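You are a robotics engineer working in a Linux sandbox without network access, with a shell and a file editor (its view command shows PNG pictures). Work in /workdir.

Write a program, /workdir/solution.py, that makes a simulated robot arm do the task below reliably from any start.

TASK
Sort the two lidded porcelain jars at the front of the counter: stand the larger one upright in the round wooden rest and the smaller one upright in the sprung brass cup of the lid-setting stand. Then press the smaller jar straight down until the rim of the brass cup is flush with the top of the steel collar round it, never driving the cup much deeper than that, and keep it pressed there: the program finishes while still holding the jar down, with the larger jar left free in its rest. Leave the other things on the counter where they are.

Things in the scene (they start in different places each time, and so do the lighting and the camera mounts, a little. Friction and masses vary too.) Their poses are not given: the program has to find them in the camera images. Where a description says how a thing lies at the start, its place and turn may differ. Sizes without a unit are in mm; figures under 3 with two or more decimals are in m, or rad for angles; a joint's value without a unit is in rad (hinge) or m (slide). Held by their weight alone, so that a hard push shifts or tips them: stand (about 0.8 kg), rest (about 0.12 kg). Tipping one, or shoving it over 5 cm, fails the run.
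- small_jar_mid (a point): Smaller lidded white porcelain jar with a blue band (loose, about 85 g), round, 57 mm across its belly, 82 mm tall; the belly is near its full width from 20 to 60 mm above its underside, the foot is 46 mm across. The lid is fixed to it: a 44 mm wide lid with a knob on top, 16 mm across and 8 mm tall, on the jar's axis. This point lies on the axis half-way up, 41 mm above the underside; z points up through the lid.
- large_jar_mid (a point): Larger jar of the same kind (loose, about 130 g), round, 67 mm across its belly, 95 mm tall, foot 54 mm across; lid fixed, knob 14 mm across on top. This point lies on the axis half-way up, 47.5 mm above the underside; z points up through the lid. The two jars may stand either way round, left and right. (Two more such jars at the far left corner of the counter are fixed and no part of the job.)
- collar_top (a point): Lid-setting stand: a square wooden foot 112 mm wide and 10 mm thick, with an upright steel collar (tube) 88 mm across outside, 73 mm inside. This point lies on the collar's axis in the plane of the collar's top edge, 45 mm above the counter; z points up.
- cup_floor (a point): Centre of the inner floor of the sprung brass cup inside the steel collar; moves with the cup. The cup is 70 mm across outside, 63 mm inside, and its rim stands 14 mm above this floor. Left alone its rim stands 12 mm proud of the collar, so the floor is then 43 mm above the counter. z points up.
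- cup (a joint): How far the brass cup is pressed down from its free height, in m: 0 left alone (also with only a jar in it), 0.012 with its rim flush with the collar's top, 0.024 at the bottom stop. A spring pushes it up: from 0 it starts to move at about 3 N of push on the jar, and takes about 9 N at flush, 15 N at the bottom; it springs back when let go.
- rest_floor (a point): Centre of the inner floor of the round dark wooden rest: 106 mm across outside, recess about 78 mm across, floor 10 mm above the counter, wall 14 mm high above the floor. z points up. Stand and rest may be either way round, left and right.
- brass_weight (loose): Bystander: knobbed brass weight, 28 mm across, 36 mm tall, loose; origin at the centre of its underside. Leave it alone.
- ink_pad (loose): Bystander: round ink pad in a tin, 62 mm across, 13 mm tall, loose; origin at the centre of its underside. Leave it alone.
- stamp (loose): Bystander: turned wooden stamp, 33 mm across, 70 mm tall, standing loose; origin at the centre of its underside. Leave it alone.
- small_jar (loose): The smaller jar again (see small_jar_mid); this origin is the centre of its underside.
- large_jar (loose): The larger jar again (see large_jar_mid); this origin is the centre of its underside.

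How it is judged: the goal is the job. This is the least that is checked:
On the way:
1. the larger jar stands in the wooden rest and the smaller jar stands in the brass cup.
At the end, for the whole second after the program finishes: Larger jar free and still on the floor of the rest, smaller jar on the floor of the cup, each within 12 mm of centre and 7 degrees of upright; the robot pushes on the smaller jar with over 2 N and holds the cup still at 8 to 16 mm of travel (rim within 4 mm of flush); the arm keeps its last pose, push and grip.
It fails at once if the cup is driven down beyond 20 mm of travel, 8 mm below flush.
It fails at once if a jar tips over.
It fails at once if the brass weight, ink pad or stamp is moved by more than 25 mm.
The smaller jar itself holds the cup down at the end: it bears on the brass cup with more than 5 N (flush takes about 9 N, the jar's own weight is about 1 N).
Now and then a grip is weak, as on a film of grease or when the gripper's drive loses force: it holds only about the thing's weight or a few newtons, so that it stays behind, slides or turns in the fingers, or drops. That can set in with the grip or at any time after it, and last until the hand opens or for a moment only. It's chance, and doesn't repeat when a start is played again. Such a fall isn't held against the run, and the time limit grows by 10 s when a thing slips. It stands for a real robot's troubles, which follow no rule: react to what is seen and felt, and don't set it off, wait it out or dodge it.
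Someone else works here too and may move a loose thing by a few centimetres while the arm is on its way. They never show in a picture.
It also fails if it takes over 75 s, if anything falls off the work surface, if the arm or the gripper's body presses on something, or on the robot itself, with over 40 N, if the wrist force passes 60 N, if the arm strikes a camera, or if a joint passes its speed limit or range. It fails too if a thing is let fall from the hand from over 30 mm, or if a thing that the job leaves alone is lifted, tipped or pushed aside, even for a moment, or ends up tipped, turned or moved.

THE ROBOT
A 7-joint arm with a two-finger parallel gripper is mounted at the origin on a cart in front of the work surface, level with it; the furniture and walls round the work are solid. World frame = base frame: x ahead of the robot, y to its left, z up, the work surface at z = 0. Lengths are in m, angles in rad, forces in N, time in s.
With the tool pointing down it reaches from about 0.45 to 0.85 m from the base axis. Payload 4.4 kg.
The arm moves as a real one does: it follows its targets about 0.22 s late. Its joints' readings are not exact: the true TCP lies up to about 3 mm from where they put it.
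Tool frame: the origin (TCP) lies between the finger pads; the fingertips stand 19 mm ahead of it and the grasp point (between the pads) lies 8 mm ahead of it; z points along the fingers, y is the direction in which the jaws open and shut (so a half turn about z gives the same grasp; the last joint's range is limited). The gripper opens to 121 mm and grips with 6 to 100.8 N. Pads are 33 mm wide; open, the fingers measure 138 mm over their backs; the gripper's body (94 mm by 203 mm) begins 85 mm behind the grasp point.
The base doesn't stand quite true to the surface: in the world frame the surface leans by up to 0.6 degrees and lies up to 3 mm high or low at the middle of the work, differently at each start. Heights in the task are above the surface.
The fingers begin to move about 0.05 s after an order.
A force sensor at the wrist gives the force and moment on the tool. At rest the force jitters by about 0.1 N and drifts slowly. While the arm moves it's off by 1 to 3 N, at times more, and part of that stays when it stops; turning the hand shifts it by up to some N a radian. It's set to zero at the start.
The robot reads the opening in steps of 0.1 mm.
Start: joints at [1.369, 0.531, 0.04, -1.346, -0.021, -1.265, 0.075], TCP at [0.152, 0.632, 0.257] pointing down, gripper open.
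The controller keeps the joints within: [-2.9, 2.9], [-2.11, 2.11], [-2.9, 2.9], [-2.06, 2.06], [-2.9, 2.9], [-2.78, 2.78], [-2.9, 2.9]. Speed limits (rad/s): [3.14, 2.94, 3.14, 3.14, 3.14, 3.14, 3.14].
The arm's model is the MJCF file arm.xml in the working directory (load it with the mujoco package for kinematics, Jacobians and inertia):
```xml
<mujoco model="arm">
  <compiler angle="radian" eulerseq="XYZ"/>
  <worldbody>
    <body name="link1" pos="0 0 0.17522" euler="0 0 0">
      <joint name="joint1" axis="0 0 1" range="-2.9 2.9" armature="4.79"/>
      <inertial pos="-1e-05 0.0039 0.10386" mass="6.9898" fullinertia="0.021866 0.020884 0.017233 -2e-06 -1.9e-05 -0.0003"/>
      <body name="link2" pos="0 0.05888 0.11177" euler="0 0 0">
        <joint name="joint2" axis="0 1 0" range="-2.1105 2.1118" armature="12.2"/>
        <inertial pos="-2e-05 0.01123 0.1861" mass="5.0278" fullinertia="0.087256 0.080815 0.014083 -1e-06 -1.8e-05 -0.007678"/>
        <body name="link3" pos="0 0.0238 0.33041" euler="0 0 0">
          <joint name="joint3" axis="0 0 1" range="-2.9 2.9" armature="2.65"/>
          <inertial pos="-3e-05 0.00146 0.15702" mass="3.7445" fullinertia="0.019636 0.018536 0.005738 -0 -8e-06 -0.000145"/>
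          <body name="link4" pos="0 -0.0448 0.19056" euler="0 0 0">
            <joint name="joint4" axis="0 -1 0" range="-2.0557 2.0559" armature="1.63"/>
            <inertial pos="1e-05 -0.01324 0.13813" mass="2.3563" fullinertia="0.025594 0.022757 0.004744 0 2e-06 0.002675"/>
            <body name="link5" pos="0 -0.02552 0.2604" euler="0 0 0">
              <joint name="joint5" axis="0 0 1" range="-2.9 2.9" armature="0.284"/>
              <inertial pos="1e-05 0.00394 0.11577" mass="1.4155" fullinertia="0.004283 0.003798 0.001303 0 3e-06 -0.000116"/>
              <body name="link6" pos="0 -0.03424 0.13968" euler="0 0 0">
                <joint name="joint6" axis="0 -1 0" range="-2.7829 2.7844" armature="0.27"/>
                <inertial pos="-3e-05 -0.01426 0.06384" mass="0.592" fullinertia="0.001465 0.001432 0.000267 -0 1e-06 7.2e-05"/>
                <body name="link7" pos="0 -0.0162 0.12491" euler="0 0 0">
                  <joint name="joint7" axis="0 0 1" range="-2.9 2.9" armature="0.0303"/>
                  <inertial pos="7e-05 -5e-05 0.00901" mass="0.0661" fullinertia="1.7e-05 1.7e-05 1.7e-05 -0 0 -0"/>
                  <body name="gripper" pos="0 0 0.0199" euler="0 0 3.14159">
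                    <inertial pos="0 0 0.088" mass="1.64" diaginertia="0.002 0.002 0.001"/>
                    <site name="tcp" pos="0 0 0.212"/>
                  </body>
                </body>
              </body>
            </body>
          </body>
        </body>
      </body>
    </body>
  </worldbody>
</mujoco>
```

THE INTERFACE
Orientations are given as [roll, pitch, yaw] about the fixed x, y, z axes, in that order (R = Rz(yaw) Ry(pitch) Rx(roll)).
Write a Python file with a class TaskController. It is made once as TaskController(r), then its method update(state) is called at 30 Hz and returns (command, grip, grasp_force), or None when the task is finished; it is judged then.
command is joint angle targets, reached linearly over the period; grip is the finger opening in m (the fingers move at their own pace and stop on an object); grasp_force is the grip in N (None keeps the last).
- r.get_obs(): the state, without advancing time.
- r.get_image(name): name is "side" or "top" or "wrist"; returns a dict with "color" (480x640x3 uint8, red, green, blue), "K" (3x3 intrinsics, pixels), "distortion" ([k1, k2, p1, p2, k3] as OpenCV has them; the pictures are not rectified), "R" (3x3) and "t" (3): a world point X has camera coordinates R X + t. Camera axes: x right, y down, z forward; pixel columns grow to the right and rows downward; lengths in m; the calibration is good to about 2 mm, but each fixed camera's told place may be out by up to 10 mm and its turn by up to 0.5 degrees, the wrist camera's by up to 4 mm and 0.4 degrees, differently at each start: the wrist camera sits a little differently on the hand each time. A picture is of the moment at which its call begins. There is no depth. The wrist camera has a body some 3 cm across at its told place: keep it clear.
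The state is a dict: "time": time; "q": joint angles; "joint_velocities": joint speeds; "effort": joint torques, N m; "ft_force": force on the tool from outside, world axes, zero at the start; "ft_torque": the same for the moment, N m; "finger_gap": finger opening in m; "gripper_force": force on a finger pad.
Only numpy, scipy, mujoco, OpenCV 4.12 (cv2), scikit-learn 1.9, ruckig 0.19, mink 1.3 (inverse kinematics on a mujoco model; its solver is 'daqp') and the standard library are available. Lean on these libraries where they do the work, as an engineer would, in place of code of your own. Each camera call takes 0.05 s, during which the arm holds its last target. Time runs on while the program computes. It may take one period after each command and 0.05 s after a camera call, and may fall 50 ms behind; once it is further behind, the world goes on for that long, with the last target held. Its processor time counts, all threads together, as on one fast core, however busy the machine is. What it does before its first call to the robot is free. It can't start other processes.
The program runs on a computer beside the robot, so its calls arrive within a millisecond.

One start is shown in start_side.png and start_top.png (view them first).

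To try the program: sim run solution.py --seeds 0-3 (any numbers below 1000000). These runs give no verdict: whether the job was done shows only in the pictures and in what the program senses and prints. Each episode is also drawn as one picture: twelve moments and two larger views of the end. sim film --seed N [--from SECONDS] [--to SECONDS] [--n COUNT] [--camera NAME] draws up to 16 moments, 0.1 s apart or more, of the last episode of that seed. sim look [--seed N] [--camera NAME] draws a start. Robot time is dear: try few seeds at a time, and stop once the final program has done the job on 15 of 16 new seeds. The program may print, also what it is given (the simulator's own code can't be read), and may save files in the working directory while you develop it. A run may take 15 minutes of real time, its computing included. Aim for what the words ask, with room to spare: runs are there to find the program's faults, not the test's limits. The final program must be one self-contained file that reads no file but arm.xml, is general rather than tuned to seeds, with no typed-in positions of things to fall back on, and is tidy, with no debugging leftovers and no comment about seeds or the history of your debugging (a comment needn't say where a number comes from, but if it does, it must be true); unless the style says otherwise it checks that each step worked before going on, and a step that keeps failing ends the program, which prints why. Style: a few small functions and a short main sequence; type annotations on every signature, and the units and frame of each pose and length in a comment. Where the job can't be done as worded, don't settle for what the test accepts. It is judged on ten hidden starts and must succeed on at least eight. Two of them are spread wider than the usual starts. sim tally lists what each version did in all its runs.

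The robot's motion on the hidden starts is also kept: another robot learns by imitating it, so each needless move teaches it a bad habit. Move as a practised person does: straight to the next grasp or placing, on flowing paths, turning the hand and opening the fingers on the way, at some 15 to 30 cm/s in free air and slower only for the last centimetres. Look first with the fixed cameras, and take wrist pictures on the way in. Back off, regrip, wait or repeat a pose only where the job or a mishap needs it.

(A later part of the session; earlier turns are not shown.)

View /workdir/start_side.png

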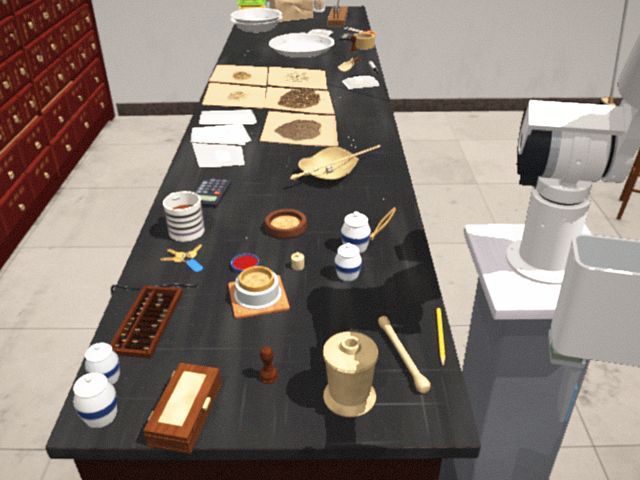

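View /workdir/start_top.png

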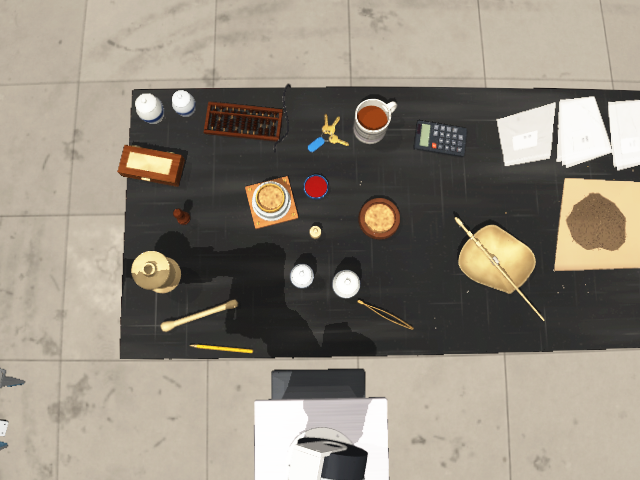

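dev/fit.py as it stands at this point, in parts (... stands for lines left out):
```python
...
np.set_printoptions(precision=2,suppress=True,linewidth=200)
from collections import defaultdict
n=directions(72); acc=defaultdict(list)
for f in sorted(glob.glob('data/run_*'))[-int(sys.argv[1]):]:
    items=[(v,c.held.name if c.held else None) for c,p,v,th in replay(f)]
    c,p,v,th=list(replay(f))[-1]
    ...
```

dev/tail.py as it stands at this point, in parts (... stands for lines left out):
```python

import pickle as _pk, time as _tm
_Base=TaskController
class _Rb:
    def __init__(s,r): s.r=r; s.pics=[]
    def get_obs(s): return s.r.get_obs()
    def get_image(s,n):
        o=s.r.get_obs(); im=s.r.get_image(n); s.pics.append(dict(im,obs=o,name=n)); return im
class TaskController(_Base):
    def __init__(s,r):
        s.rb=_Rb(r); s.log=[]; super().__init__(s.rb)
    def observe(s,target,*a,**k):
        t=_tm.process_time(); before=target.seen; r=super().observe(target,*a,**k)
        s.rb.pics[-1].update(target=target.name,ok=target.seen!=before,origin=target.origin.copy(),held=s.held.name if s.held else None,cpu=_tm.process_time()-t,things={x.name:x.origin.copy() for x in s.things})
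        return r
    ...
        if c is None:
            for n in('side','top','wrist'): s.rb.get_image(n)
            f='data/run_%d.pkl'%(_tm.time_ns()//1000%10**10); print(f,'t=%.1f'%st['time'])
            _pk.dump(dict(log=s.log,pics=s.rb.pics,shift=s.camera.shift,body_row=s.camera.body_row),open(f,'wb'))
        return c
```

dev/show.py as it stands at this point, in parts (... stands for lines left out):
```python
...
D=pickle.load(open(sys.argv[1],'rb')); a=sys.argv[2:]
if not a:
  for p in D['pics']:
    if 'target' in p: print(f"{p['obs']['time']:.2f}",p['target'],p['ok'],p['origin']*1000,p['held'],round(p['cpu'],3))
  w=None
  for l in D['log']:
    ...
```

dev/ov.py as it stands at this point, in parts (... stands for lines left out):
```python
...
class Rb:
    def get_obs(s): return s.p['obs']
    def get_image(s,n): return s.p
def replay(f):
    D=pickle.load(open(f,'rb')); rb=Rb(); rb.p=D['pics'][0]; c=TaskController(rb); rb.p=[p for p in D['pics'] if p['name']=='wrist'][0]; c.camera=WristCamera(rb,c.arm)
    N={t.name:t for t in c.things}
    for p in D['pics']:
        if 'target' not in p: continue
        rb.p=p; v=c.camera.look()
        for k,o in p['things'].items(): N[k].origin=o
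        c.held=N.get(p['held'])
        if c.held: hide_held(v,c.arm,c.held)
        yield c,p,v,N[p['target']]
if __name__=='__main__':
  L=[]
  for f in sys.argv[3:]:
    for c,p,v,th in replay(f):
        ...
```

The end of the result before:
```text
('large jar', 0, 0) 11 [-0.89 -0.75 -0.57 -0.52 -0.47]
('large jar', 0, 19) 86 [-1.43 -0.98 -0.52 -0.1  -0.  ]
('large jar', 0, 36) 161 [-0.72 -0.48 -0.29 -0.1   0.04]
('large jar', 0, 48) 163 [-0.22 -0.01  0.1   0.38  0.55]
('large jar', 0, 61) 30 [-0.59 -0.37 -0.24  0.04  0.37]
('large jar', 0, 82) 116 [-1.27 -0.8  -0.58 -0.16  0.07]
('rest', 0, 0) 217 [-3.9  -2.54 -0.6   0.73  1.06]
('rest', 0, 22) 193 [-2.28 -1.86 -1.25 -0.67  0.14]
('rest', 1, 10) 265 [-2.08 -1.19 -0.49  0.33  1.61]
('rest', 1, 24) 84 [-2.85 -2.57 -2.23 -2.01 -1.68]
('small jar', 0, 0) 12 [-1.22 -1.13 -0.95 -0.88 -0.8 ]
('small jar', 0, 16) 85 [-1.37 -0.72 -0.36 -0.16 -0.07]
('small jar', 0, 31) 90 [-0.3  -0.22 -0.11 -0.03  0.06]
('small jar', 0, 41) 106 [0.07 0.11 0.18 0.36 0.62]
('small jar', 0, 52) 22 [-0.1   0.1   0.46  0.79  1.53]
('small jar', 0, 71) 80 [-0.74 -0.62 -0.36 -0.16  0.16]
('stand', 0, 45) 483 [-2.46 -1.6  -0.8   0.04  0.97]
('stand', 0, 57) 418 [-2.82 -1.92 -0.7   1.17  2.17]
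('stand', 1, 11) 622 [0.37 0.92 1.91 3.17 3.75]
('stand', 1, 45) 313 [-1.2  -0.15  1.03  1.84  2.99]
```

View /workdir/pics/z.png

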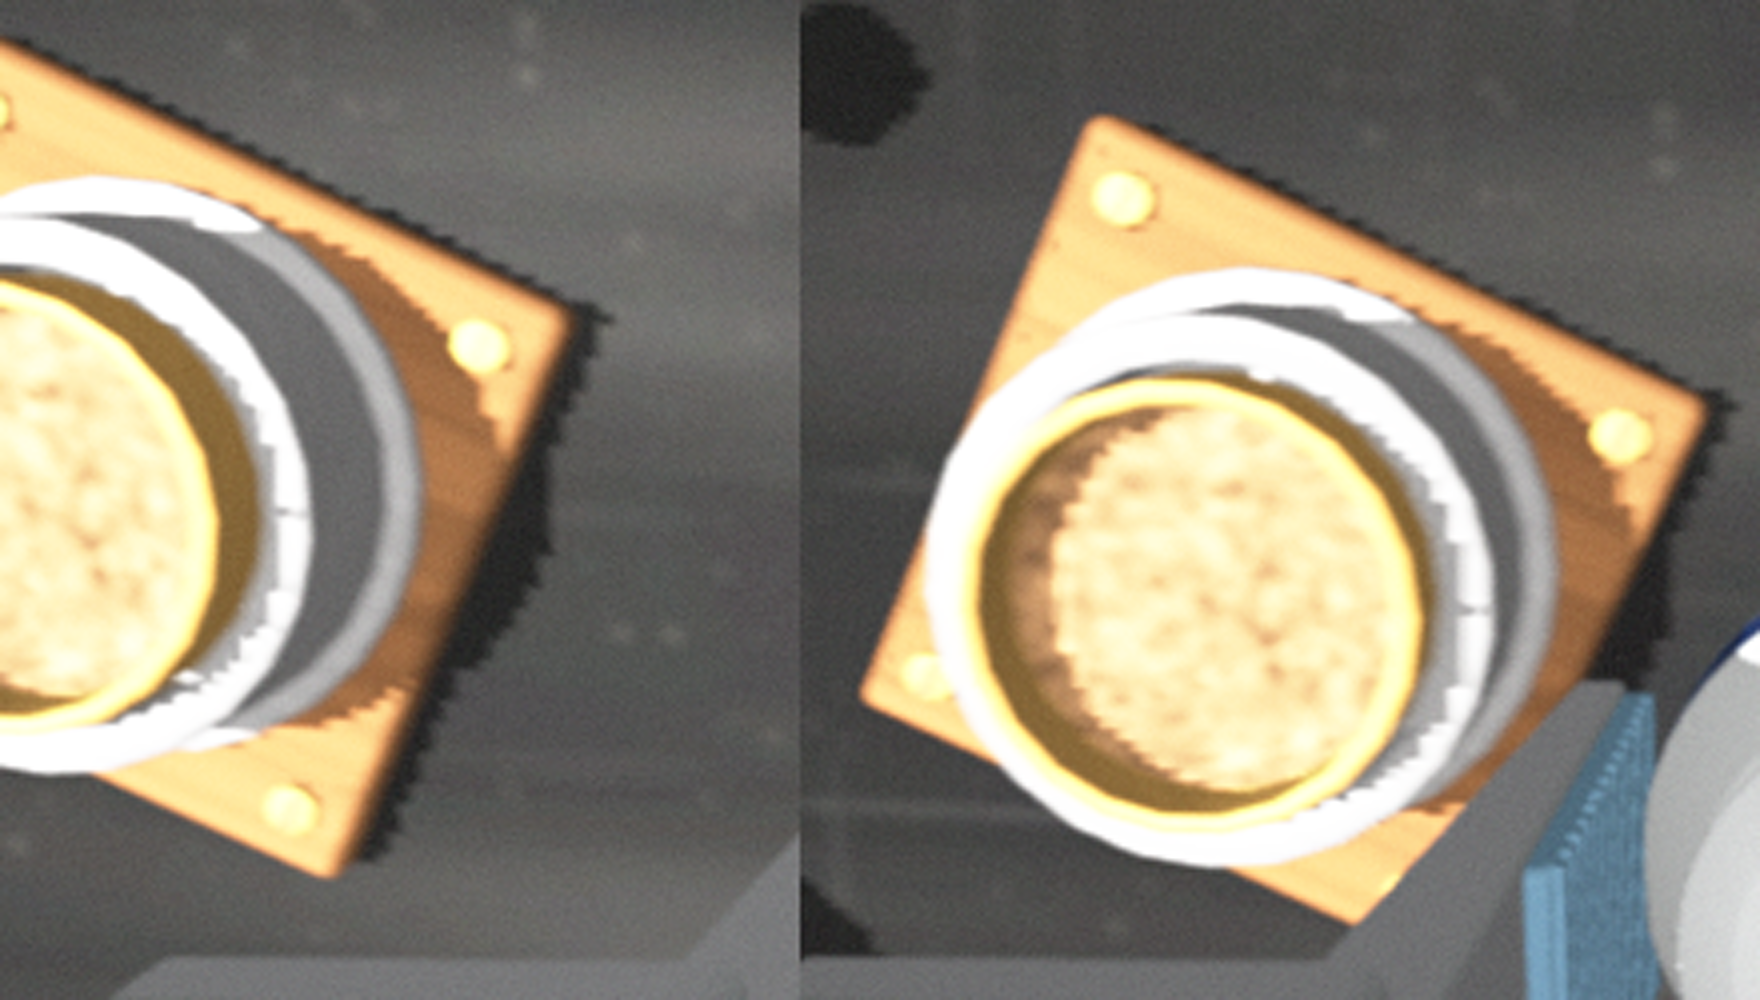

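```bash
cd /workdir; python - <<'E'
s=open('solution.py').read()
s=s.replace("[(0.046, 0.011), (0.044, 0.045)]","[(0.049, 0.011), (0.044, 0.045)]")
s=s.replace("""    return np.log(np.minimum(blue + 2 * np.maximum(blue - red - 10, 0), 255) + 30)""","""    return np.log(np.minimum(blue + 2 * np.maximum(blue - red - 10, 0), 255) + 30) - np.maximum(warmth(rgb), 0)""")
open('solution.py','w').write(s)
E
cat > dev/fit.py <<'E'
import sys,glob; sys.path.insert(0,'dev')
from ov import *
np.set_printoptions(precision=2,suppress=True,linewidth=200)
n=directions(72); data={}
model={t.name:t for t in [make_jar('large jar',.067,.095),make_jar('small jar',.057,.082),make_rest(),make_stand()]}
for f in sorted(glob.glob('data/run_*'))[-int(sys.argv[1]):]:
    PP=[q for q in pickle.load(open(f,'rb'))['pics'] if 'target' in q]
    for c,p,v,_ in replay(f):
        for name,th in model.items():
            o=[q for q in PP if q['target']==name and q['ok']]
            if not o: continue
            o=o[-1]
            if 'jar' in name and p['target']!=name: continue
            if name=='rest' and p['obs']['time']>o['obs']['time']: continue
            sc,sh=match(v,th,o['origin'][None])
            if sh[0]>.45 and sc[0]>.4: data.setdefault(name,[]).append([v,o['origin'].copy()])
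for name,L in data.items():
    th=model[name]; keys=[(k,i) for k,o in enumerate(th.outlines) for i in range(len(o.rings))]
    for it in range(4):
        A=[];b=[]
        for j,(v,org) in enumerate(L):
            for k,ol in enumerate(th.outlines):
                off,_=edge_offsets(v,ol,org,n); e=edge_points(v,ol,org,n)
                for nn,z,d in zip(n,e[:,2],off):
                    if np.isfinite(d):
                        a=np.zeros(len(keys)+2*len(L)); a[keys.index((k,[r[1] for r in ol.rings].index(z)))]=1; a[len(keys)+2*j:len(keys)+2*j+2]=nn[:2]; A.append(a);b.append(d*1000)
        A=np.array(A);b=np.array(b); A2=np.vstack([A,np.eye(A.shape[1])*.3]); b2=np.r_[b,np.zeros(A.shape[1])]
        r=least_squares(lambda x:A2@x-b2,np.zeros(A.shape[1]),jac=lambda x:A2.copy(),loss='soft_l1',f_scale=.4); x=r.x
        for (k,i),d in zip(keys,x): R=th.outlines[k].rings; R[i]=(R[i][0]+d/1000,R[i][1])
        for j,l in enumerate(L): l[1][:2]+=x[len(keys)+2*j:][:2]/1000
    print(name,len(L),np.median(abs(r.fun)).round(2),[(np.array(o.rings)*1000).round(1).tolist() for o in th.outlines],A[:,:len(keys)].sum(0))
    print(np.array([l[1][:2] for l in L]).T*1000)
E
python dev/fit.py 2
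```

```text
rest 5 0.23 [[[53.0, 0.0], [49.9, 22.0]], [[38.0, 10.0], [42.5, 24.0]]] [163.  91. 238.  35.]
[[621.76 621.48 621.92 622.01 622.27]
 [177.95 179.86 179.74 177.99 176.27]]
large jar 10 0.12 [[[27.3, 0.0], [31.5, 19.0], [33.3, 36.1], [33.6, 47.5], [30.2, 60.8], [24.9, 81.7]]] [ 10. 115. 109. 232.   0. 111.]
[[ 477.85  478.06  478.37  478.7   478.78  596.09  596.26  596.75  596.98  597.03]
 [-120.46 -120.37 -120.62 -120.45 -120.44   56.04   57.14   57.02   57.02   57.14]]
stand 15 0.41 [[[35.6, 45.0], [32.9, 57.0]], [[49.2, 11.0], [43.6, 45.0]]] [549. 256. 503. 215.]
[[ 587.63  587.32  587.59  587.79  587.91  588.09  587.42  586.48  553.93  553.48  552.72  552.15  552.19  552.09  552.06]
 [-241.3  -241.86 -242.07 -241.78 -241.56 -241.67 -242.07 -242.82  210.41  210.72  211.97  212.87  215.69  215.34  214.56]]
small jar 6 0.14 [[[23.1, 0.0], [26.5, 16.4], [28.6, 31.2], [28.8, 41.0], [26.4, 52.5], [21.2, 70.5]]] [  0.  42. 110. 115.  48.  53.]
[[ 480.99  481.14  481.28  421.89  422.65  422.87]
 [  44.51   44.49   44.48 -202.46 -202.22 -202.31]]
```

```bash
cd /workdir; python - <<'E'
s=open('solution.py').read()
def rep(a,b):
    global s
    assert s.count(a)==1,a
    s=s.replace(a,b)
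rep("[(0.035, 0.045), (0.035, 0.057)]","[(0.035, 0.045), (0.034, 0.057)]")
rep("[(0.053, 0.0), (0.053, 0.022)]","[(0.053, 0.0), (0.051, 0.022)]")
rep("[(0.039, 0.010), (0.041, 0.024)]","[(0.038, 0.010), (0.040, 0.024)]")
rep("(0.94, 0.2), (1.0, 0.38), (1.0, 0.5), (0.92, 0.64), (0.77, 0.86)","(0.935, 0.2), (1.0, 0.38), (1.0, 0.5), (0.92, 0.64), (0.745, 0.86)")
a=s.index("def track("); b=s.index("def survey(")
s=s[:a]+'''def track(view: View, thing: Thing, origin: Array, others: list[Thing], span: float, share: float) -> Array | None:
    """Measure a thing that stands within `span` m of `origin` (m, world) and has `share` in view."""
    guess = search(view, thing, around(origin, span, 0.003 if span < 0.03 else 0.004), others, share)
    return None if guess is None else refine(view, thing, guess)


'''+s[b:]
rep("""        self.lift_speed = LIFT_SPEED
""","""        self.creeping = False  # whether goal_z sinks slowly once the tool is there
""")
rep("""        self.lift.advance([self.goal_z], [self.lift_speed], dt)
""","""        if self.creeping and self.lift.position[0] < self.goal_z + 0.004:
            self.goal_z -= TOUCH_SPEED * dt
        self.lift.advance([self.goal_z], [LIFT_SPEED], dt)
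""")
rep("acceleration=[1.2], jerk=[10.0]","acceleration=[0.9], jerk=[8.0]")
rep("""        self.goal_z = float(self.tcp[2])
        self.lift.reset""","""        self.goal_z, self.creeping = float(self.tcp[2]), False
        self.lift.reset""")
rep("""
    def wait(self, duration: float) -> Steps:
        end = self.time + duration
        while self.time < end:
            yield self.step()
""","""
    def run(self, limit: float, until: Callable[[], bool] = bool) -> Steps:
        \"\"\"Keep moving for `limit` s or until the condition holds; returns whether it did.\"\"\"
        end = self.time + limit
        while not until() and self.time < end:
            yield self.step()
        return until()
""")
rep("GRIP_FORCE = 30.0  # N","GRIP_FORCE = 25.0  # N")
rep("TOUCH_SPEED = 0.016  # m/s, when contact is expected","TOUCH_SPEED = 0.016  # m/s, when contact is expected\nHEIGHT_DOUBT = 0.007  # m, by which a floor may lie higher or lower than expected")
rep("ATTEMPTS = 4","ATTEMPTS = 5")
rep("""    grasp: float = 0.0""","""    weight: float = 0.0  # N
    grasp: float = 0.0""")
rep("width: float, height: float) -> Thing:","width: float, height: float, weight: float) -> Thing:")
rep("and `height` m tall.","and `height` m tall that weighs `weight` N.")
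rep("porcelain)], grasp=","porcelain)], weight=weight, grasp=")
rep('''def paleness(rgb: Array) -> Array:
    """High on cork, low on dark wood."""''','''def paleness(rgb: Array) -> Array:
    """High on cork and white glaze, low on dark wood and the blue band."""''')
a=s.index("def hide_held(")
s=s[:a]+'''@dataclass
class Hold:
    """A jar in the hand, and how it sat there when it was taken."""
    jar: Thing
    gap: float  # m, finger opening
    band: float  # m, see band_offset
    rise: float  # m, how much higher than planned the TCP was when the fingers closed
    sag: float = 0.0  # m, the most that the jar may have slid down since


def band_offset(view: View, arm: Arm, jar: Thing) -> float:
    """Where the top of the held jar's blue band shows (m along tool x); NaN if it does not."""
    normals = np.array([[np.cos(angle), np.sin(angle), 0] for angle in np.linspace(-0.4, 0.4, 9)]) @ arm.rotation.T
    band = Outline([(jar.radius, 0.0)], paleness)
    offsets, _ = edge_offsets(view, band, arm.to_world(np.array([0, 0, jar.grasp - 0.47 * jar.height])), normals)
    return float(np.median(offsets))


def hide_held(view: View, arm: Arm, hold: Hold) -> None:
    """Blank out the jar that is in the hand."""
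    rings = [directions(24) * (radius + 0.002) + [0, 0, hold.jar.grasp + sag - z]
             for radius, z in hold.jar.outlines[0].rings for sag in (0, hold.sag)]
    view.hide(arm.to_world(np.vstack(rings)))


# ---------------------------------------------------------------- what is where

def apart(a: Array, b: Array) -> float:
    """The horizontal distance (m) between two world points."""
    return float(np.linalg.norm(a[:2] - b[:2]))


class Scene:
    """Where the things stand, as found from the top and kept up to date with the wrist camera."""

    def __init__(self, robot: Any, arm: Arm) -> None:
        self.arm = arm
        self.large = make_jar("large jar", 0.067, 0.095, 1.3)
        self.small = make_jar("small jar", 0.057, 0.082, 0.85)
        self.rest, self.stand = make_rest(), make_stand()
        self.things = [self.stand, self.rest, self.large, self.small]
        self.hold: Hold | None = None
        top = View(robot.get_image("top"))
        for count, thing in enumerate(self.things):
            origin = survey(top, thing, self.things[:count])
            if origin is None:
                raise Failure(f"the {thing.name} is not in the top view")
            thing.origin = origin
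        self.clutter = find_clutter(top, self.things)
        self.camera = WristCamera(robot, arm)

    def standing(self) -> list[Thing]:
        return [thing for thing in self.things if not (self.hold and thing is self.hold.jar)]

    def neighbours(self, thing: Thing) -> list[Thing]:
        """The other things, except one that `thing` holds or stands in."""
        return [other for other in self.standing() if apart(other.origin, thing.origin) > 0.025]

    def observe(self, target: Thing | None = None) -> None:
        """Take a wrist picture; update what shows in it, searching more widely for `target`."""
        view = self.camera.look()
        hold = self.hold
        if hold:
            shifted = not abs(band_offset(view, self.arm, hold.jar) - hold.band) < 0.0008
            hide_held(view, self.arm, hold)
            if shifted and not hold.sag:
                hold.sag = 0.015
                raise Mishap(f"the {hold.jar.name} shifted in the fingers")
        for thing in self.standing():
            for span, share in ((0.024, 0.2), (0.064, 0.4)) if thing is target else ((0.021, 0.7),):
                origin = track(view, thing, thing.origin, self.neighbours(thing), span, share)
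                if origin is not None:
                    thing.origin, thing.seen = origin, self.arm.time
                    break

    def spot(self, jar: Thing) -> bool:
        """Look for a lost jar, standing in the rest, in the cup or on the counter near the hand."""
        view = self.camera.look()
        others = [thing for thing in self.things if thing is not jar]
        places = [(seat.origin + [0, 0, seat.floor], 0.015, [self.large if jar is self.small else self.small])
                  for seat in (self.rest, self.stand)]
        for origin, span, taken in [*places, (self.arm.tcp * [1, 1, 0], 0.14, others)]:
            found = track(view, jar, origin, taken, span, 0.7)
            if found is not None:
                jar.origin, jar.seen = found, self.arm.time
                return True
        return False

    def choose_yaw(self, target: Thing, jar: Thing, preferred: float) -> float:
        """The yaw nearest `preferred` (rad) that leaves room at `target` for fingers opened round `jar`."""
        points = np.vstack([(other.origin + other.radius * directions(24))[:, :2] for other in self.neighbours(target)])
        if target is jar and not jar.origin[2]:
            points = np.vstack([points, self.clutter])
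        points = points - target.origin[:2]
        points = points[np.linalg.norm(points, axis=1) < 0.15]
        if not len(points):
            return preferred
        yaws = np.append(polar(target.origin)[1] + np.linspace(-1.6, 1.6, 33), preferred)
        along = np.abs(points @ [np.cos(yaws), np.sin(yaws)]) - FINGER_HALF_WIDTH
        across = np.abs(points @ [-np.sin(yaws), np.cos(yaws)]) - (jar.radius + JAW_MARGIN / 2 + FINGER_THICKNESS)
        room = np.hypot(np.maximum(along, 0), np.maximum(across, 0)).min(axis=0)
        return float(yaws[np.argmax(np.minimum(room, 0.025) - 0.008 * np.abs(yaws - preferred))])

    def passing_height(self, target: Thing) -> float:
        """The world z (m) of the tallest thing near the way from the hand to `target`."""
        distance, bearing = np.linspace(polar(self.arm.tcp), polar(target.origin), 30).T
        way = np.column_stack([distance * np.cos(bearing), distance * np.sin(bearing)])
        tops = [thing.origin[2] + thing.height for thing in self.standing()
                if np.linalg.norm(way - thing.origin[:2], axis=1).min() < thing.radius + 0.09]
        return max([CLUTTER_HEIGHT, *tops])


# ---------------------------------------------------------------- the job

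class TaskController:
    def __init__(self, r: Any) -> None:
        self.robot = r
        self.arm = Arm(r.get_obs())
        self.idle_push = 0.0  # N, upward wrist force as it would read with nothing held or touched
        self.steps = self.job()

    def update(self, state: dict[str, Any]) -> Command | None:
        self.arm.sense(state)
        try:
            return next(self.steps, None)
        except Failure as failure:
            print(f"Stopped: {failure}.")
            return None

    def job(self) -> Steps:
        scene = self.scene = Scene(self.robot, self.arm)
        # With its elbow swung sideways the arm reaches nearer to its base.
        nearest = min(polar(thing.origin)[0] for thing in scene.things)
        self.arm.goal_elbow = float(np.interp(nearest, [0.42, 0.55], [-1.1, 0.0]))
        yield from self.persist(self.stand_in, scene.large, scene.rest)
        yield from self.persist(self.press_into, scene.small, scene.stand)
        if apart(scene.large.origin, scene.rest.origin) > 0.012:
            raise Failure("the large jar is no longer in the rest")
        print("Done: the large jar stands in the rest and the small jar holds the cup flush.")

    def stand_in(self, jar: Thing, seat: Thing) -> Steps:
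        if apart(jar.origin, seat.origin) > 0.010:
            yield from self.pick(jar)
            yield from self.carry(seat)
            yield from self.let_go()
        self.arm.goal_z = jar.origin[2] + jar.height + FINGERTIP + CLEARANCE
        yield from self.arm.run(0.2)
        self.scene.observe(jar)
        if jar.seen < self.arm.time or apart(jar.origin, seat.origin) > 0.010:
            raise Mishap(f"the {jar.name} is not seen standing in the {seat.name}")

    def press_into(self, jar: Thing, seat: Thing) -> Steps:
        yield from self.pick(jar)
        if apart(jar.origin, seat.origin) > 0.010:
            yield from self.carry(seat)
        yield from self.press()

    def persist(self, part: Callable[[Thing, Thing], Steps], jar: Thing, seat: Thing) -> Steps:
        """Do one part of the job, putting things right and trying again after a mishap."""
        for attempt in range(ATTEMPTS):
            try:
                if attempt:
                    yield from self.recover(jar, seat)
                return (yield from part(jar, seat))
            except Mishap as mishap:
                print(f"{self.arm.time:.1f} s: {mishap}.")
        raise Failure(f"the {jar.name} could not be placed in {ATTEMPTS} attempts")

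    def step(self) -> Steps:
        """Move for one period, minding the jar in the hand."""
        yield self.arm.step()
        hold = self.scene.hold
        if hold and self.arm.gap < 0.010:
            self.scene.hold = None
            raise Mishap(f"the {hold.jar.name} slipped out of the fingers")
        if hold and self.arm.gap < hold.gap - 0.0012 and hold.sag < 0.5 * hold.jar.height:
            hold.sag = 0.55 * hold.jar.height
            raise Mishap(f"the {hold.jar.name} slid down in the fingers")

    def approach(self, target: Thing, jar: Thing, end_z: float) -> Steps:
        """Go up, across and down to `target` in one sweep, following it with the wrist camera.

        Returns when the hand is lined up, on its way down to TCP height `end_z` (m, world).
        """
        arm, scene = self.arm, self.scene
        overhang = jar.grasp + scene.hold.sag if scene.hold else FINGERTIP  # m, from the TCP down
        cruise_z = max(scene.passing_height(target) + CLEARANCE + overhang, arm.goal_z)
        entry_z = target.origin[2] + target.height + overhang + 0.008
        arm.goal_z, arm.creeping = cruise_z, False
        while arm.lift.position[0] < cruise_z - 0.04:
            yield from self.step()

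        bearing = polar(target.origin)[1]
        yaw = scene.choose_yaw(target, jar, float(np.clip(arm.goal_yaw, bearing - 0.5, bearing + 0.5)))
        deadline, waiting_z, arrived = arm.time + 8.0, cruise_z, np.inf
        while arm.goal_z > end_z or arm.tcp[2] > entry_z or apart(arm.tcp, target.origin) > 0.006:
            if arm.time > deadline:
                raise Mishap(f"the wrist camera does not find the {target.name}")
            if apart(arm.tcp, target.origin) < 0.2 and arm.time > scene.camera.taken + LOOK_EVERY:
                scene.observe(target)
                yaw = scene.choose_yaw(target, jar, yaw)
            arm.goal_xy, arm.goal_yaw = target.origin[:2], yaw
            sighted = arm.time < target.seen + 1.2
            if not sighted and arm.time > arrived + 1.2:  # draw back, so that all of it shows
                arm.goal_xy, waiting_z = target.origin[:2] - 0.06 * np.array([np.cos(yaw), np.sin(yaw)]), cruise_z
            yield from self.step()
            on_time = arm.sweep.time_left < max(arm.lift.position[0] - entry_z, 0) / LIFT_SPEED + 0.15
            lined_up = apart(arm.tcp, target.origin) < 0.005 and abs(arm.sweep.position[2] - yaw) < 0.1
            if on_time and arm.time < arrived:
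                arrived, waiting_z = arm.time, entry_z
            arm.goal_z = end_z if sighted and (on_time or lined_up) else waiting_z

    def pick(self, jar: Thing) -> Steps:
        arm, scene = self.arm, self.scene
        arm.opening = 2 * jar.radius + JAW_MARGIN
        grasp_z = jar.origin[2] + jar.grasp
        if apart(arm.tcp, jar.origin) > 0.010 or arm.tcp[2] - FINGERTIP > jar.origin[2] + jar.height:
            yield from self.approach(jar, jar, grasp_z)
        scene.observe(jar)
        arm.goal_xy, arm.goal_z = jar.origin[:2], grasp_z
        if not (yield from arm.run(2.0, lambda: abs(arm.tcp[2] - grasp_z) < 0.007 or arm.pushes[-1] > 10)) or arm.pushes[-1] > 10:
            arm.halt()
            raise Mishap(f"the fingers are stopped above the {jar.name}")
        arm.opening = 0.0
        yield from arm.run(1.0, lambda: arm.gap < 2 * jar.radius + 0.008)
        self.idle_push = float(np.mean(list(arm.pushes)[-3:]))
        firm = yield from arm.run(0.4, lambda: arm.state["gripper_force"] > 0.8 * GRIP_FORCE)
        yield from arm.run(0.06)
        if abs(arm.gap - 2 * jar.radius) > 0.005:
            raise Mishap(f"the fingers missed the {jar.name}")
        jar.origin = np.append(arm.tcp[:2], jar.origin[2])
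        scene.hold = Hold(jar, arm.gap, band_offset(scene.camera.look(), arm, jar), arm.tcp[2] - grasp_z)
        if not firm:
            raise Mishap(f"the grip on the {jar.name} is weak")

    def carry(self, seat: Thing) -> Steps:
        """Take the held jar to `seat` and lower it until it touches the floor."""
        hold = self.scene.hold
        touch_z = seat.floor + hold.jar.grasp + hold.rise
        yield from self.approach(seat, hold.jar, touch_z + hold.sag + HEIGHT_DOUBT)
        yield from self.lower(touch_z)
        hold.jar.origin = np.append(self.arm.tcp[:2], seat.floor)
        if self.arm.tcp[2] > touch_z + hold.sag + HEIGHT_DOUBT + 0.002:
            hold.sag = self.arm.tcp[2] - touch_z
            raise Mishap(f"the {hold.jar.name} touched down too high in the {seat.name}")

    def lower(self, touch_z: float) -> Steps:
        """Feel for the floor under the held jar, expected at TCP height `touch_z` (m, world)."""
        arm, hold = self.arm, self.scene.hold
        arm.goal_z, arm.creeping = min(touch_z + hold.sag + HEIGHT_DOUBT, arm.lift.position[0]), True
        while arm.pushes[-1] < np.median(arm.pushes) + 2.5:
            self.idle_push = float(np.median(arm.pushes)) + hold.jar.weight
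            if arm.tcp[2] < touch_z - HEIGHT_DOUBT:
                arm.halt()
                raise Mishap(f"no floor is felt under the {hold.jar.name}")
            yield from self.step()
        arm.creeping = False

    def let_go(self) -> Steps:
        arm, jar = self.arm, self.scene.hold.jar
        arm.halt()
        arm.opening, self.scene.hold = 2 * jar.radius + JAW_MARGIN, None
        if not (yield from arm.run(1.5, lambda: arm.gap > 2 * jar.radius + 0.008)):
            raise Failure("the fingers do not open")

    def press(self) -> Steps:
        """Push the held jar, which stands in the cup, down to flush, checking the spring on the way."""
        arm = self.arm
        pressed = max(arm.pushes[-1] - self.idle_push - CUP_PRELOAD, 0) / CUP_STIFFNESS
        free_z = arm.tcp[2] + min(pressed, 0.003)  # m, world: TCP height with the cup at its free height
        flush_z, settled = free_z - FLUSH_TRAVEL, np.inf
        arm.goal_z, arm.creeping = min(arm.goal_z, arm.tcp[2]), True
        while arm.time < settled:
            if arm.creeping and arm.goal_z <= flush_z:
                arm.goal_z, arm.creeping, settled = flush_z, False, arm.time + 0.8
            yield from self.step()
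            travel = free_z - arm.tcp[2]
            excess = np.array(arm.pushes)[-3:] - self.idle_push - CUP_PRELOAD - CUP_STIFFNESS * travel
            if travel > 0.003 and (excess.max() < -2.0 or excess.min() > 4.0):
                arm.halt()
                arm.goal_z = free_z
                yield from arm.run(0.5)
                raise Mishap("the cup does not push back as it should")
        try:
            self.scene.observe()
        except Mishap:
            arm.goal_z = free_z
            yield from arm.run(0.6)
            raise

    def recover(self, jar: Thing, seat: Thing) -> Steps:
        """Get `jar` standing free in a known place, with the fingers open."""
        arm, scene = self.arm, self.scene
        if scene.hold:
            near = [origin for origin in (jar.origin, seat.origin + [0, 0, seat.floor]) if apart(arm.tcp, origin) < 0.012]
            if not near:
                yield from self.carry(seat)
            else:
                jar.origin = near[0]
                touch_z = jar.origin[2] + jar.grasp + scene.hold.rise
                arm.goal_xy = jar.origin[:2]
                if arm.tcp[2] > touch_z + 0.005 and arm.pushes[-1] < self.idle_push + 2:
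                    arm.halt()
                    yield from self.lower(touch_z)
            yield from self.let_go()
            yield from arm.run(0.2)
            return
        distance, bearing, arm.goal_yaw, _ = arm.sweep.position
        arm.goal_xy = distance * np.array([np.cos(bearing), np.sin(bearing)])
        arm.opening, arm.creeping = 2 * jar.radius + JAW_MARGIN, False
        yield from arm.run(0.7, lambda: arm.gap > 2 * jar.radius + 0.008)
        for height in (arm.tcp[2], 0.16, 0.22, 0.30):
            arm.goal_z = max(height, arm.tcp[2])
            yield from arm.run(0.45)
            if scene.spot(jar):
                return
        raise Failure(f"the {jar.name} is not seen standing anywhere near the hand")
'''
open('solution.py','w').write(s)

t=open('dev/tail.py').read()
a=t.index("    def observe"); b=t.index("    def stack")
t=t[:a]+t[b:]
t=t.replace("_Base=TaskController","""_Base=TaskController
_obs=Scene.observe; _band=band_offset
def _observe(s,target=None):
    t=_tm.process_time(); before=target.seen if target else 0
    try: _obs(s,target)
    finally:
        target=target or s.stand
        s.camera.robot.pics[-1].update(target=target.name,ok=target.seen!=before,origin=target.origin.copy(),held=s.hold.jar.name if s.hold else None,cpu=_tm.process_time()-t,things={x.name:x.origin.copy() for x in s.things},band=(_last[0]-s.hold.band) if s.hold else np.nan,band0=s.hold.band if s.hold else np.nan,seen=[x.name for x in s.things if x.seen==s.arm.time])
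Scene.observe=_observe; _last=[0]
def band_offset(*a):
    _last[0]=_band(*a); return _last[0]""").replace("shift=s.camera.shift,body_row=s.camera.body_row","")
open('dev/tail.py','w').write(t)
t=open('dev/show.py').read()
t=t.replace("round(p['cpu'],3))","round(p['cpu'],3),'band %.2f %.2f'%(p['band']*1000,p['band0']*1000),p['seen'])")
open('dev/show.py','w').write(t)
t=open('dev/ov.py').read()
a=t.index("def replay"); b=t.index("if __name__")
t=t[:a]+'''def replay(f):
    D=pickle.load(open(f,'rb')); rb=Rb(); rb.p=D['pics'][0]
    rb.get_image=lambda n:[p for p in D['pics'] if p['name']==n][0]
    c=Scene(rb,Arm(rb.p['obs'])); del rb.get_image
    N={t.name:t for t in c.things}
    for p in D['pics']:
        if 'target' not in p: continue
        rb.p=p; v=c.camera.look()
        for k,o in p['things'].items(): N[k].origin=o
        if p['held']: hide_held(v,c.arm,Hold(N[p['held']],0,0,0))
        yield c,p,v,N[p['target']]
'''+t[b:]
open('dev/ov.py','w').write(t)
E
sed -i "s/make_jar('large jar',.067,.095)/make_jar('large jar',.067,.095,1)/; s/.057,.082)/.057,.082,1)/" dev/fit.py
mkdir -p old; mv data/run_* old; dev/go.sh --seeds 4-7; for f in data/run_*; do echo $f; python dev/show.py $f; done
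```

```text
seed 4: ran (16.02 s, 0.07 s of it while the program computed)
  peaks (forces smoothed over 0.04 s; joint_speed as a share of its limit): {'wrist_N': 18.7, 'joint_speed': 0.18}
  printed:
    Done: the large jar stands in the rest and the small jar holds the cup flush.
    data/run_3765414617.pkl t=14.5
seed 5: ran (16.25 s, 0.05 s of it while the program computed)
  peaks (forces smoothed over 0.04 s; joint_speed as a share of its limit): {'wrist_N': 17.72, 'joint_speed': 0.53}
  printed:
    Done: the large jar stands in the rest and the small jar holds the cup flush.
    data/run_3763338971.pkl t=14.8
seed 6: ran (15.23 s, 0.18 s of it while the program computed)
  peaks (forces smoothed over 0.04 s; joint_speed as a share of its limit): {'wrist_N': 17.2, 'joint_speed': 0.21}
  printed:
    Done: the large jar stands in the rest and the small jar holds the cup flush.
    data/run_3765124496.pkl t=13.7
seed 7: ran (25.92 s, 0.07 s of it while the program computed)
  peaks (forces smoothed over 0.04 s; joint_speed as a share of its limit): {'wrist_N': 9.83, 'joint_speed': 0.21}
  printed:
    8.2 s: the large jar touched down too high in the rest.
    11.4 s: the small jar slid down in the fingers.
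    13.4 s: the small jar shifted in the fingers.
    18.0 s: the small jar shifted in the fingers.
    21.6 s: the small jar shifted in the fingers.
    24.5 s: the small jar shifted in the fingers.
    Stopped: the small jar could not be placed in 5 attempts.
    data/run_3807960652.pkl t=24.5
seed 4 drawn, picture: /workdir/pics/film_19_4.png
seed 5 drawn, picture: /workdir/pics/film_19_5.png
seed 6 drawn, picture: /workdir/pics/film_19_6.png
seed 7 drawn, picture: /workdir/pics/film_19_7.png
4 run
data/run_3763338971.pkl
2.55 large jar False [438.  -8.   0.] None 0.022 band nan nan ['rest', 'small jar']
2.87 large jar True [439.9  -5.4   0. ] None 0.013 band nan nan ['large jar', 'small jar']
3.18 large jar True [440.2  -4.4   0. ] None 0.016 band nan nan ['large jar']
3.50 large jar True [440.6  -4.3   0. ] None 0.011 band nan nan ['large jar']
3.62 large jar True [440.6  -4.2   0. ] None 0.018 band nan nan ['large jar']
5.55 rest True [558.9 227.3   0. ] large jar 0.011 band -0.02 -0.48 ['rest']
5.87 rest True [558.4 225.7   0. ] large jar 0.019 band -0.05 -0.48 ['rest', 'small jar']
6.18 rest True [558.2 224.5   0. ] large jar 0.015 band -0.09 -0.48 ['rest', 'small jar']
6.50 rest True [558.2 224.2   0. ] large jar 0.01 band -0.12 -0.48 ['rest']
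7.48 large jar True [564.8 227.3  10. ] None 0.012 band nan nan ['large jar']
7.80 small jar True [593.1 113.1   0. ] None 0.016 band nan nan ['rest', 'large jar', 'small jar']
8.12 small jar False [593.1 113.1   0. ] None 0.019 band nan nan ['rest', 'large jar']
8.43 small jar False [593.1 113.1   0. ] None 0.021 band nan nan ['rest', 'large jar']
8.75 small jar True [593.9 113.1   0. ] None 0.016 band nan nan ['rest', 'large jar', 'small jar']
9.07 small jar True [594.  113.4   0. ] None 0.016 band nan nan ['rest', 'large jar', 'small jar']
9.32 small jar True [594.1 113.6   0. ] None 0.01 band nan nan ['small jar']
11.62 stand False [ 650. -222.    0.] small jar 0.017 band -0.01 -0.67 []
11.93 stand True [ 657.1 -219.9    0. ] small jar 0.011 band -0.05 -0.67 ['stand']
12.25 stand True [ 656.7 -220.7    0. ] small jar 0.012 band -0.07 -0.67 ['stand']
12.57 stand True [ 656.5 -220.9    0. ] small jar 0.012 band -0.07 -0.67 ['stand']
14.75 stand True [ 656.5 -220.9    0. ] small jar 0.011 band 0.00 -0.67 []
0.00 persist/stand_in/pick/approach/step [151.7 631.7 257.2] 0.1212 [0. 0. 0.] 1.34
3.62 persist/stand_in/pick/run [442.6  -4.7 121.1] 0.099 [ 0.4 -0.2 -1.2] 0.48
4.40 persist/stand_in/carry/approach/step [441.1  -4.6  54.5] 0.0656 [1.2 0.9 8.8] 0.48
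6.58 persist/stand_in/carry/lower/step [557.1 224.   84.2] 0.0656 [ 1.7 -0.2 -2.9] 0.48
7.12 persist/stand_in/let_go/run [558.4 224.3  66.8] 0.0656 [ 0.1  0.1 14.4] 0.48
7.28 persist/stand_in/run [558.7 224.1  66.1] 0.0784 [ 1.2 -0.4 -0.2] 0.48
7.48 persist/press_into/pick/approach/step [558.3 223.7  66.4] 0.0984 [ 1.8 -0.1 -0.3] 0.48
9.32 persist/press_into/pick/run [594.8 115.8 103. ] 0.0891 [-0.  -0.1  1. ] 1.69
10.03 persist/press_into/carry/approach/step [594.3 114.1  49.6] 0.0563 [-0.8  0.1  5.7] 1.69
12.65 persist/press_into/carry/lower/step [ 655.3 -218.3  109.9] 0.0563 [ 2.1 -0.8 -2.2] 0.17
13.45 persist/press_into/press/step [ 656.5 -221.1   90.1] 0.0563 [ 2.1 -0.3  3.3] 0.17
14.75  [ 656.7 -221.4   79.3] 0.0563 [1.6 0.5 8.3] 0.17
data/run_3765124496.pkl
2.42 large jar False [506.  90.   0.] None 0.015 band nan nan ['stand']
2.73 large jar True [500.7  88.5   0. ] None 0.021 band nan nan ['stand', 'large jar']
3.05 large jar True [504.7  94.6   0. ] None 0.013 band nan nan ['large jar']
3.37 large jar True [504.9  95.    0. ] None 0.017 band nan nan ['large jar']
3.48 large jar True [504.9  94.9   0. ] None 0.011 band nan nan ['large jar']
5.08 rest True [584.8 -84.1   0. ] large jar 0.016 band 0.00 0.03 ['rest']
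5.40 rest True [583.7 -83.    0. ] large jar 0.017 band 0.01 0.03 ['rest']
5.72 rest True [582.5 -83.    0. ] large jar 0.016 band 0.01 0.03 ['rest']
6.03 rest True [582.3 -82.9   0. ] large jar 0.015 band 0.04 0.03 ['rest']
7.45 large jar True [589.6 -80.5  10. ] None 0.019 band nan nan ['rest', 'large jar']
7.77 small jar False [448.  -4.   0.] None 0.019 band nan nan ['rest', 'large jar']
8.08 small jar False [448.  -4.   0.] None 0.028 band nan nan ['rest', 'large jar']
8.40 small jar True [446.5   1.4   0. ] None 0.016 band nan nan ['rest', 'large jar', 'small jar']
8.72 small jar True [448.4   2.3   0. ] None 0.017 band nan nan ['rest', 'large jar', 'small jar']
8.90 small jar True [448.9   2.3   0. ] None 0.011 band nan nan ['small jar']
10.70 stand False [626.2 178.7   0. ] small jar 0.023 band -0.05 -0.17 ['rest']
11.02 stand True [625.5 179.4   0. ] small jar 0.013 band -0.04 -0.17 ['stand']
11.33 stand True [626.  178.4   0. ] small jar 0.011 band -0.07 -0.17 ['stand']
11.65 stand True [626.1 177.7   0. ] small jar 0.012 band -0.09 -0.17 ['stand']
13.73 stand True [626.1 177.7   0. ] small jar 0.009 band -0.08 -0.17 []
0.00 persist/stand_in/pick/approach/step [151.7 632.  257.5] 0.1212 [0. 0. 0.] 1.34
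3.48 persist/stand_in/pick/run [504.2  92.8 118.3] 0.099 [ 1.4 -1.8 -0.7] 0.38
4.30 persist/stand_in/carry/approach/step [505.4  95.   54.5] 0.0652 [ 0.7 -0.9  6.8] 0.38
6.32 persist/stand_in/carry/lower/step [582.1 -82.3  83.1] 0.0652 [ 1.5 -1.5 -2.5] 0.35
7.05 persist/stand_in/let_go/run [582.3 -82.9  63.9] 0.0652 [-0.7  0.6 12.4] 0.35
7.22 persist/stand_in/run [582.5 -83.2  63.2] 0.0779 [ 1.2 -1.9 -0. ] 0.35
7.45 persist/press_into/pick/approach/step [581.8 -83.4  64.1] 0.0986 [ 1.2 -1.7 -0.6] 0.35
8.90 persist/press_into/pick/run [448.8   1.5 107.9] 0.0891 [ 0.7 -1.8  1.3] 0.35
9.65 persist/press_into/carry/approach/step [449.2   2.9  49.4] 0.0565 [ 1.2 -0.8  5.8] 0.35
11.73 persist/press_into/carry/lower/step [625.2 176.5 113.1] 0.0565 [ 1.8 -1.2 -1.7] 0.35
12.43 persist/press_into/press/step [626.2 177.6  91.6] 0.0565 [ 1.  -1.9  3.5] 0.35
13.73  [626.3 177.7  80.7] 0.0565 [ 0.4 -2.6  8.1] 0.35
data/run_3765414617.pkl
2.14 large jar True [559.3 157.3   0. ] None 0.013 band nan nan ['large jar']
2.46 large jar True [557.9 158.    0. ] None 0.022 band nan nan ['stand', 'large jar']
2.77 large jar True [556.7 159.3   0. ] None 0.016 band nan nan ['stand', 'large jar']
3.09 large jar True [556.4 159.9   0. ] None 0.013 band nan nan ['stand', 'large jar']
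3.17 large jar True [556.5 159.9   0. ] None 0.016 band nan nan ['stand', 'large jar']
5.64 rest True [ 596.7 -239.9    0. ] large jar 0.016 band 0.03 -0.09 ['stand', 'rest']
5.96 rest True [ 595.8 -238.7    0. ] large jar 0.017 band 0.06 -0.09 ['rest']
6.28 rest True [ 595.1 -237.2    0. ] large jar 0.011 band 0.03 -0.09 ['rest']
6.59 rest True [ 595.  -236.9    0. ] large jar 0.009 band 0.06 -0.09 ['rest']
7.67 large jar True [ 602.3 -238.9   10. ] None 0.013 band nan nan ['large jar']
7.99 small jar False [ 524. -144.    0.] None 0.019 band nan nan ['rest', 'large jar']
8.31 small jar False [ 524. -144.    0.] None 0.017 band nan nan ['rest', 'large jar']
8.62 small jar True [ 535.3 -143.4    0. ] None 0.021 band nan nan ['rest', 'large jar', 'small jar']
8.94 small jar True [ 535.4 -143.6    0. ] None 0.014 band nan nan ['rest', 'large jar', 'small jar']
9.22 small jar True [ 535.5 -143.5    0. ] None 0.019 band nan nan ['rest', 'large jar', 'small jar']
11.46 stand True [647.2  88.3   0. ] small jar 0.014 band 0.06 0.27 ['stand', 'rest', 'large jar']
11.78 stand True [648.1  86.8   0. ] small jar 0.013 band 0.07 0.27 ['stand']
12.09 stand True [648.8  86.3   0. ] small jar 0.011 band 0.05 0.27 ['stand']
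12.41 stand True [649.   85.5   0. ] small jar 0.016 band 0.03 0.27 ['stand']
14.53 stand True [649.   85.5   0. ] small jar 0.013 band 0.04 0.27 []
0.00 persist/stand_in/pick/approach/step [151.7 632.  257.5] 0.1212 [0. 0. 0.] 1.34
3.17 persist/stand_in/pick/run [558.9 158.6 121.6] 0.099 [ 1.   2.8 -0.4] -0.23
3.96 persist/stand_in/carry/approach/step [557.2 159.6  54.7] 0.0658 [0.2 1.7 8.3] -0.23
6.67 persist/stand_in/carry/lower/step [ 594.5 -236.3   83. ] 0.0658 [ 0.8  2.7 -2.9] -0.23
7.31 persist/stand_in/let_go/run [ 595.2 -237.1   65.3] 0.0658 [-0.9  4.8 21.1] -0.23
7.47 persist/stand_in/run [ 595.4 -237.2   64.5] 0.0785 [ 0.7  3.  -0.3] -0.23
7.67 persist/press_into/pick/approach/step [ 594.6 -236.9   64.7] 0.0984 [ 1.   2.9 -0.4] -0.23
9.22 persist/press_into/pick/run [ 530.1 -144.4  108.9] 0.0891 [1.4 2.8 0.2] -0.46
10.18 persist/press_into/carry/approach/step [ 535.9 -143.5   49.7] 0.0566 [-0.3  2.8  6.5] -0.46
12.49 persist/press_into/carry/lower/step [647.1  84.8 109.1] 0.0566 [ 0.7  2.6 -2.3] -0.37
13.19 persist/press_into/press/step [649.1  85.4  91.8] 0.0566 [0.4 2.9 3.3] -0.37
14.53  [649.3  85.5  80.8] 0.0566 [-0.4  3.2  8.4] -0.37
data/run_3807960652.pkl
3.54 large jar False [ 530. -204.    0.] None 0.029 band nan nan ['stand', 'rest', 'small jar']
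3.86 large jar False [ 530. -204.    0.] None 0.027 band nan nan ['stand', 'small jar']
4.17 large jar True [ 527.9 -202.3    0. ] None 0.021 band nan nan ['stand', 'large jar']
4.49 large jar True [ 528.1 -202.     0. ] None 0.02 band nan nan ['large jar']
4.58 large jar True [ 528.3 -202.     0. ] None 0.021 band nan nan ['large jar']
7.08 rest True [635.2 189.    0. ] large jar 0.014 band 0.34 -0.25 ['rest']
7.39 rest True [636.1 187.1   0. ] large jar 0.016 band 0.31 -0.25 ['stand', 'rest']
7.71 rest True [637.2 185.6   0. ] large jar 0.011 band 0.34 -0.25 ['rest']
8.03 rest True [637.7 185.    0. ] large jar 0.014 band 0.34 -0.25 ['rest']
8.81 large jar True [637.5 181.4  10. ] None 0.016 band nan nan ['rest', 'large jar']
9.12 small jar False [535.5 106.4   0. ] None 0.016 band nan nan ['rest', 'large jar']
9.44 small jar False [535.5 106.4   0. ] None 0.027 band nan nan ['rest', 'large jar']
9.76 small jar True [539.  103.5   0. ] None 0.018 band nan nan ['rest', 'large jar', 'small jar']
10.07 small jar True [539.1 104.2   0. ] None 0.014 band nan nan ['rest', 'large jar', 'small jar']
10.16 small jar True [539.5 104.3   0. ] None 0.014 band nan nan ['rest', 'small jar']
11.82 small jar True [539.1 110.1   0. ] None 0.013 band nan nan ['small jar']
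13.36 stand False [638.1 -61.3   0. ] small jar 0.006 band nan nan []
13.84 small jar True [523.9 121.9   0. ] None 0.019 band nan nan ['rest', 'small jar']
14.16 small jar False [523.9 121.9   0. ] None 0.016 band nan nan ['rest']
14.47 small jar True [468.4 139.5   0. ] None 0.019 band nan nan ['small jar']
14.79 small jar False [468.4 139.5   0. ] None 0.016 band nan nan []
15.11 small jar True [469.7 140.4   0. ] None 0.009 band nan nan ['small jar']
15.26 small jar True [469.5 140.8   0. ] None 0.009 band nan nan ['small jar']
17.39 stand True [638.9 -60.3   0. ] small jar 0.021 band 0.17 2.50 ['stand']
17.71 stand True [637.9 -60.8   0. ] small jar 0.028 band 0.19 2.50 ['stand', 'rest']
18.02 stand False [637.9 -60.8   0. ] small jar 0.006 band -1.43 2.50 []
19.18 small jar True [641.3 -61.3  43. ] None 0.013 band nan nan ['stand', 'small jar']
20.98 stand True [636.9 -61.1   0. ] small jar 0.004 band nan nan []
21.93 small jar False [639.5 -61.   43. ] None 0.018 band nan nan ['stand']
23.86 stand True [639.1 -62.5   0. ] small jar 0.006 band nan nan []
0.00 persist/stand_in/pick/approach/step [151.7 631.7 257.2] 0.1212 [0. 0. 0.] 1.34
4.58 persist/stand_in/pick/run [ 529.3 -203.6  121.4] 0.099 [-0.3 -1.3 -0.6] 0.13
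5.36 persist/stand_in/carry/approach/step [ 528.6 -202.7   54.7] 0.0654 [-1.6 -2.   8.5] 0.13
8.11 persist/stand_in/carry/lower/step [635.4 184.7  79.7] 0.0653 [-0.4 -1.5 -2.9] 0.13
8.24 persist/recover/let_go/run [636.7 185.2  74.1] 0.0653 [-0.7 -2.   1.1] 0.13
8.41 persist/recover/run [637.8 185.2  73.5] 0.078 [-0.  -1.5  0.4] 0.13
8.61 persist/stand_in/run [637.5 185.   73.6] 0.0983 [-0.1 -2.   0.1] 0.13
8.81 persist/press_into/pick/approach/step [636.8 184.8  74.4] 0.099 [ 0.1 -1.5 -0.4] 0.13
10.16 persist/press_into/pick/run [539.9 105.7 108.3] 0.0891 [-0.2 -2.2 -0.6] 0.13
10.94 persist/press_into/carry/approach/step [540.  104.2  49.8] 0.0565 [-1.3 -1.1  9.3] 0.13
11.39 persist/recover/lower/step [538.5 103.9  68.3] 0.0552 [-0.4 -1.3 -2. ] 0.13
11.46 persist/recover/let_go/run [539.5 104.1  79.2] 0.0552 [-0.9 -2.   2.5] 0.13
11.62 persist/recover/run [540.8 104.5  80.9] 0.0679 [-0.1 -1.7  0.1] 0.13
11.82 persist/press_into/pick/run [539.8 104.2  78.9] 0.0883 [-0.  -1.7  0. ] 0.13
12.74 persist/press_into/carry/approach/step [539.3 110.1  49.3] 0.0555 [-0.5 -1.6  3. ] 0.13
13.36 persist/recover/lower/step [539.3 110.2  98.3] 0.0555 [-0.  -2.  -1.3] 0.13
13.47 persist/recover/let_go/run [540.2 110.4 119.5] 0.0555 [-0.8 -2.2  4.1] 0.13
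13.64 persist/recover/run [540.1 110.5 116.8] 0.0681 [-0.4 -1.7 -1. ] 0.13
13.84 persist/press_into/pick/approach/step [538.4 110.  117.2] 0.0883 [-0.4 -1.7 -0. ] 0.13
15.26 persist/press_into/pick/run [474.7 138.5  99.6] 0.0891 [-0.5 -1.3  0.6] 0.13
16.27 persist/press_into/carry/approach/step [470.  141.   49.5] 0.0588 [-0.2 -1.7  4.1] 0.13
18.02 persist/recover/carry/approach/step [620.8 -29.9 139.3] 0.0588 [ 1.2 -3.1  0.2] 0.13
18.27 persist/recover/carry/lower/step [635.4 -56.1 126.6] 0.0588 [-0.1 -2.7 -0.1] 0.13
18.84 persist/recover/let_go/run [638.5 -60.4  98.6] 0.0588 [ 1.4 -1.4  2.6] 0.13
18.98 persist/recover/run [638.4 -60.7  96.7] 0.0667 [-0.4 -1.7 -0.7] 0.13
19.18 persist/press_into/pick/run [637.4 -60.8  97.1] 0.0882 [-0.1 -1.8 -0.3] 0.13
19.59 persist/press_into/press/step [639.5 -61.   93.8] 0.0582 [-2.8  0.2  3.6] 0.13
20.98 persist/press_into/press/run [642.1 -61.3  83.5] 0.0582 [-4.2  0.2  9. ] 0.13
21.59 persist/recover/let_go/run [641.9 -61.4  93. ] 0.0582 [-1.6 -0.9  3.6] 0.13
21.73 persist/recover/run [641.8 -61.4  93.4] 0.0659 [ 0.  -1.7  0.1] 0.13
21.93 persist/press_into/pick/run [640.4 -61.4  92.9] 0.0881 [-0.  -1.7 -0.2] 0.13
22.34 persist/press_into/press/step [639.7 -61.3  92.5] 0.0592 [-0.4 -1.4  0.9] 0.13
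23.86 persist/press_into/press/run [639.9 -61.3  81. ] 0.0592 [-1.3 -1.5  7.9] 0.13
24.48  [639.6 -61.3  90.8] 0.0592 [ 1.1 -2.6  3.2] 0.13
```

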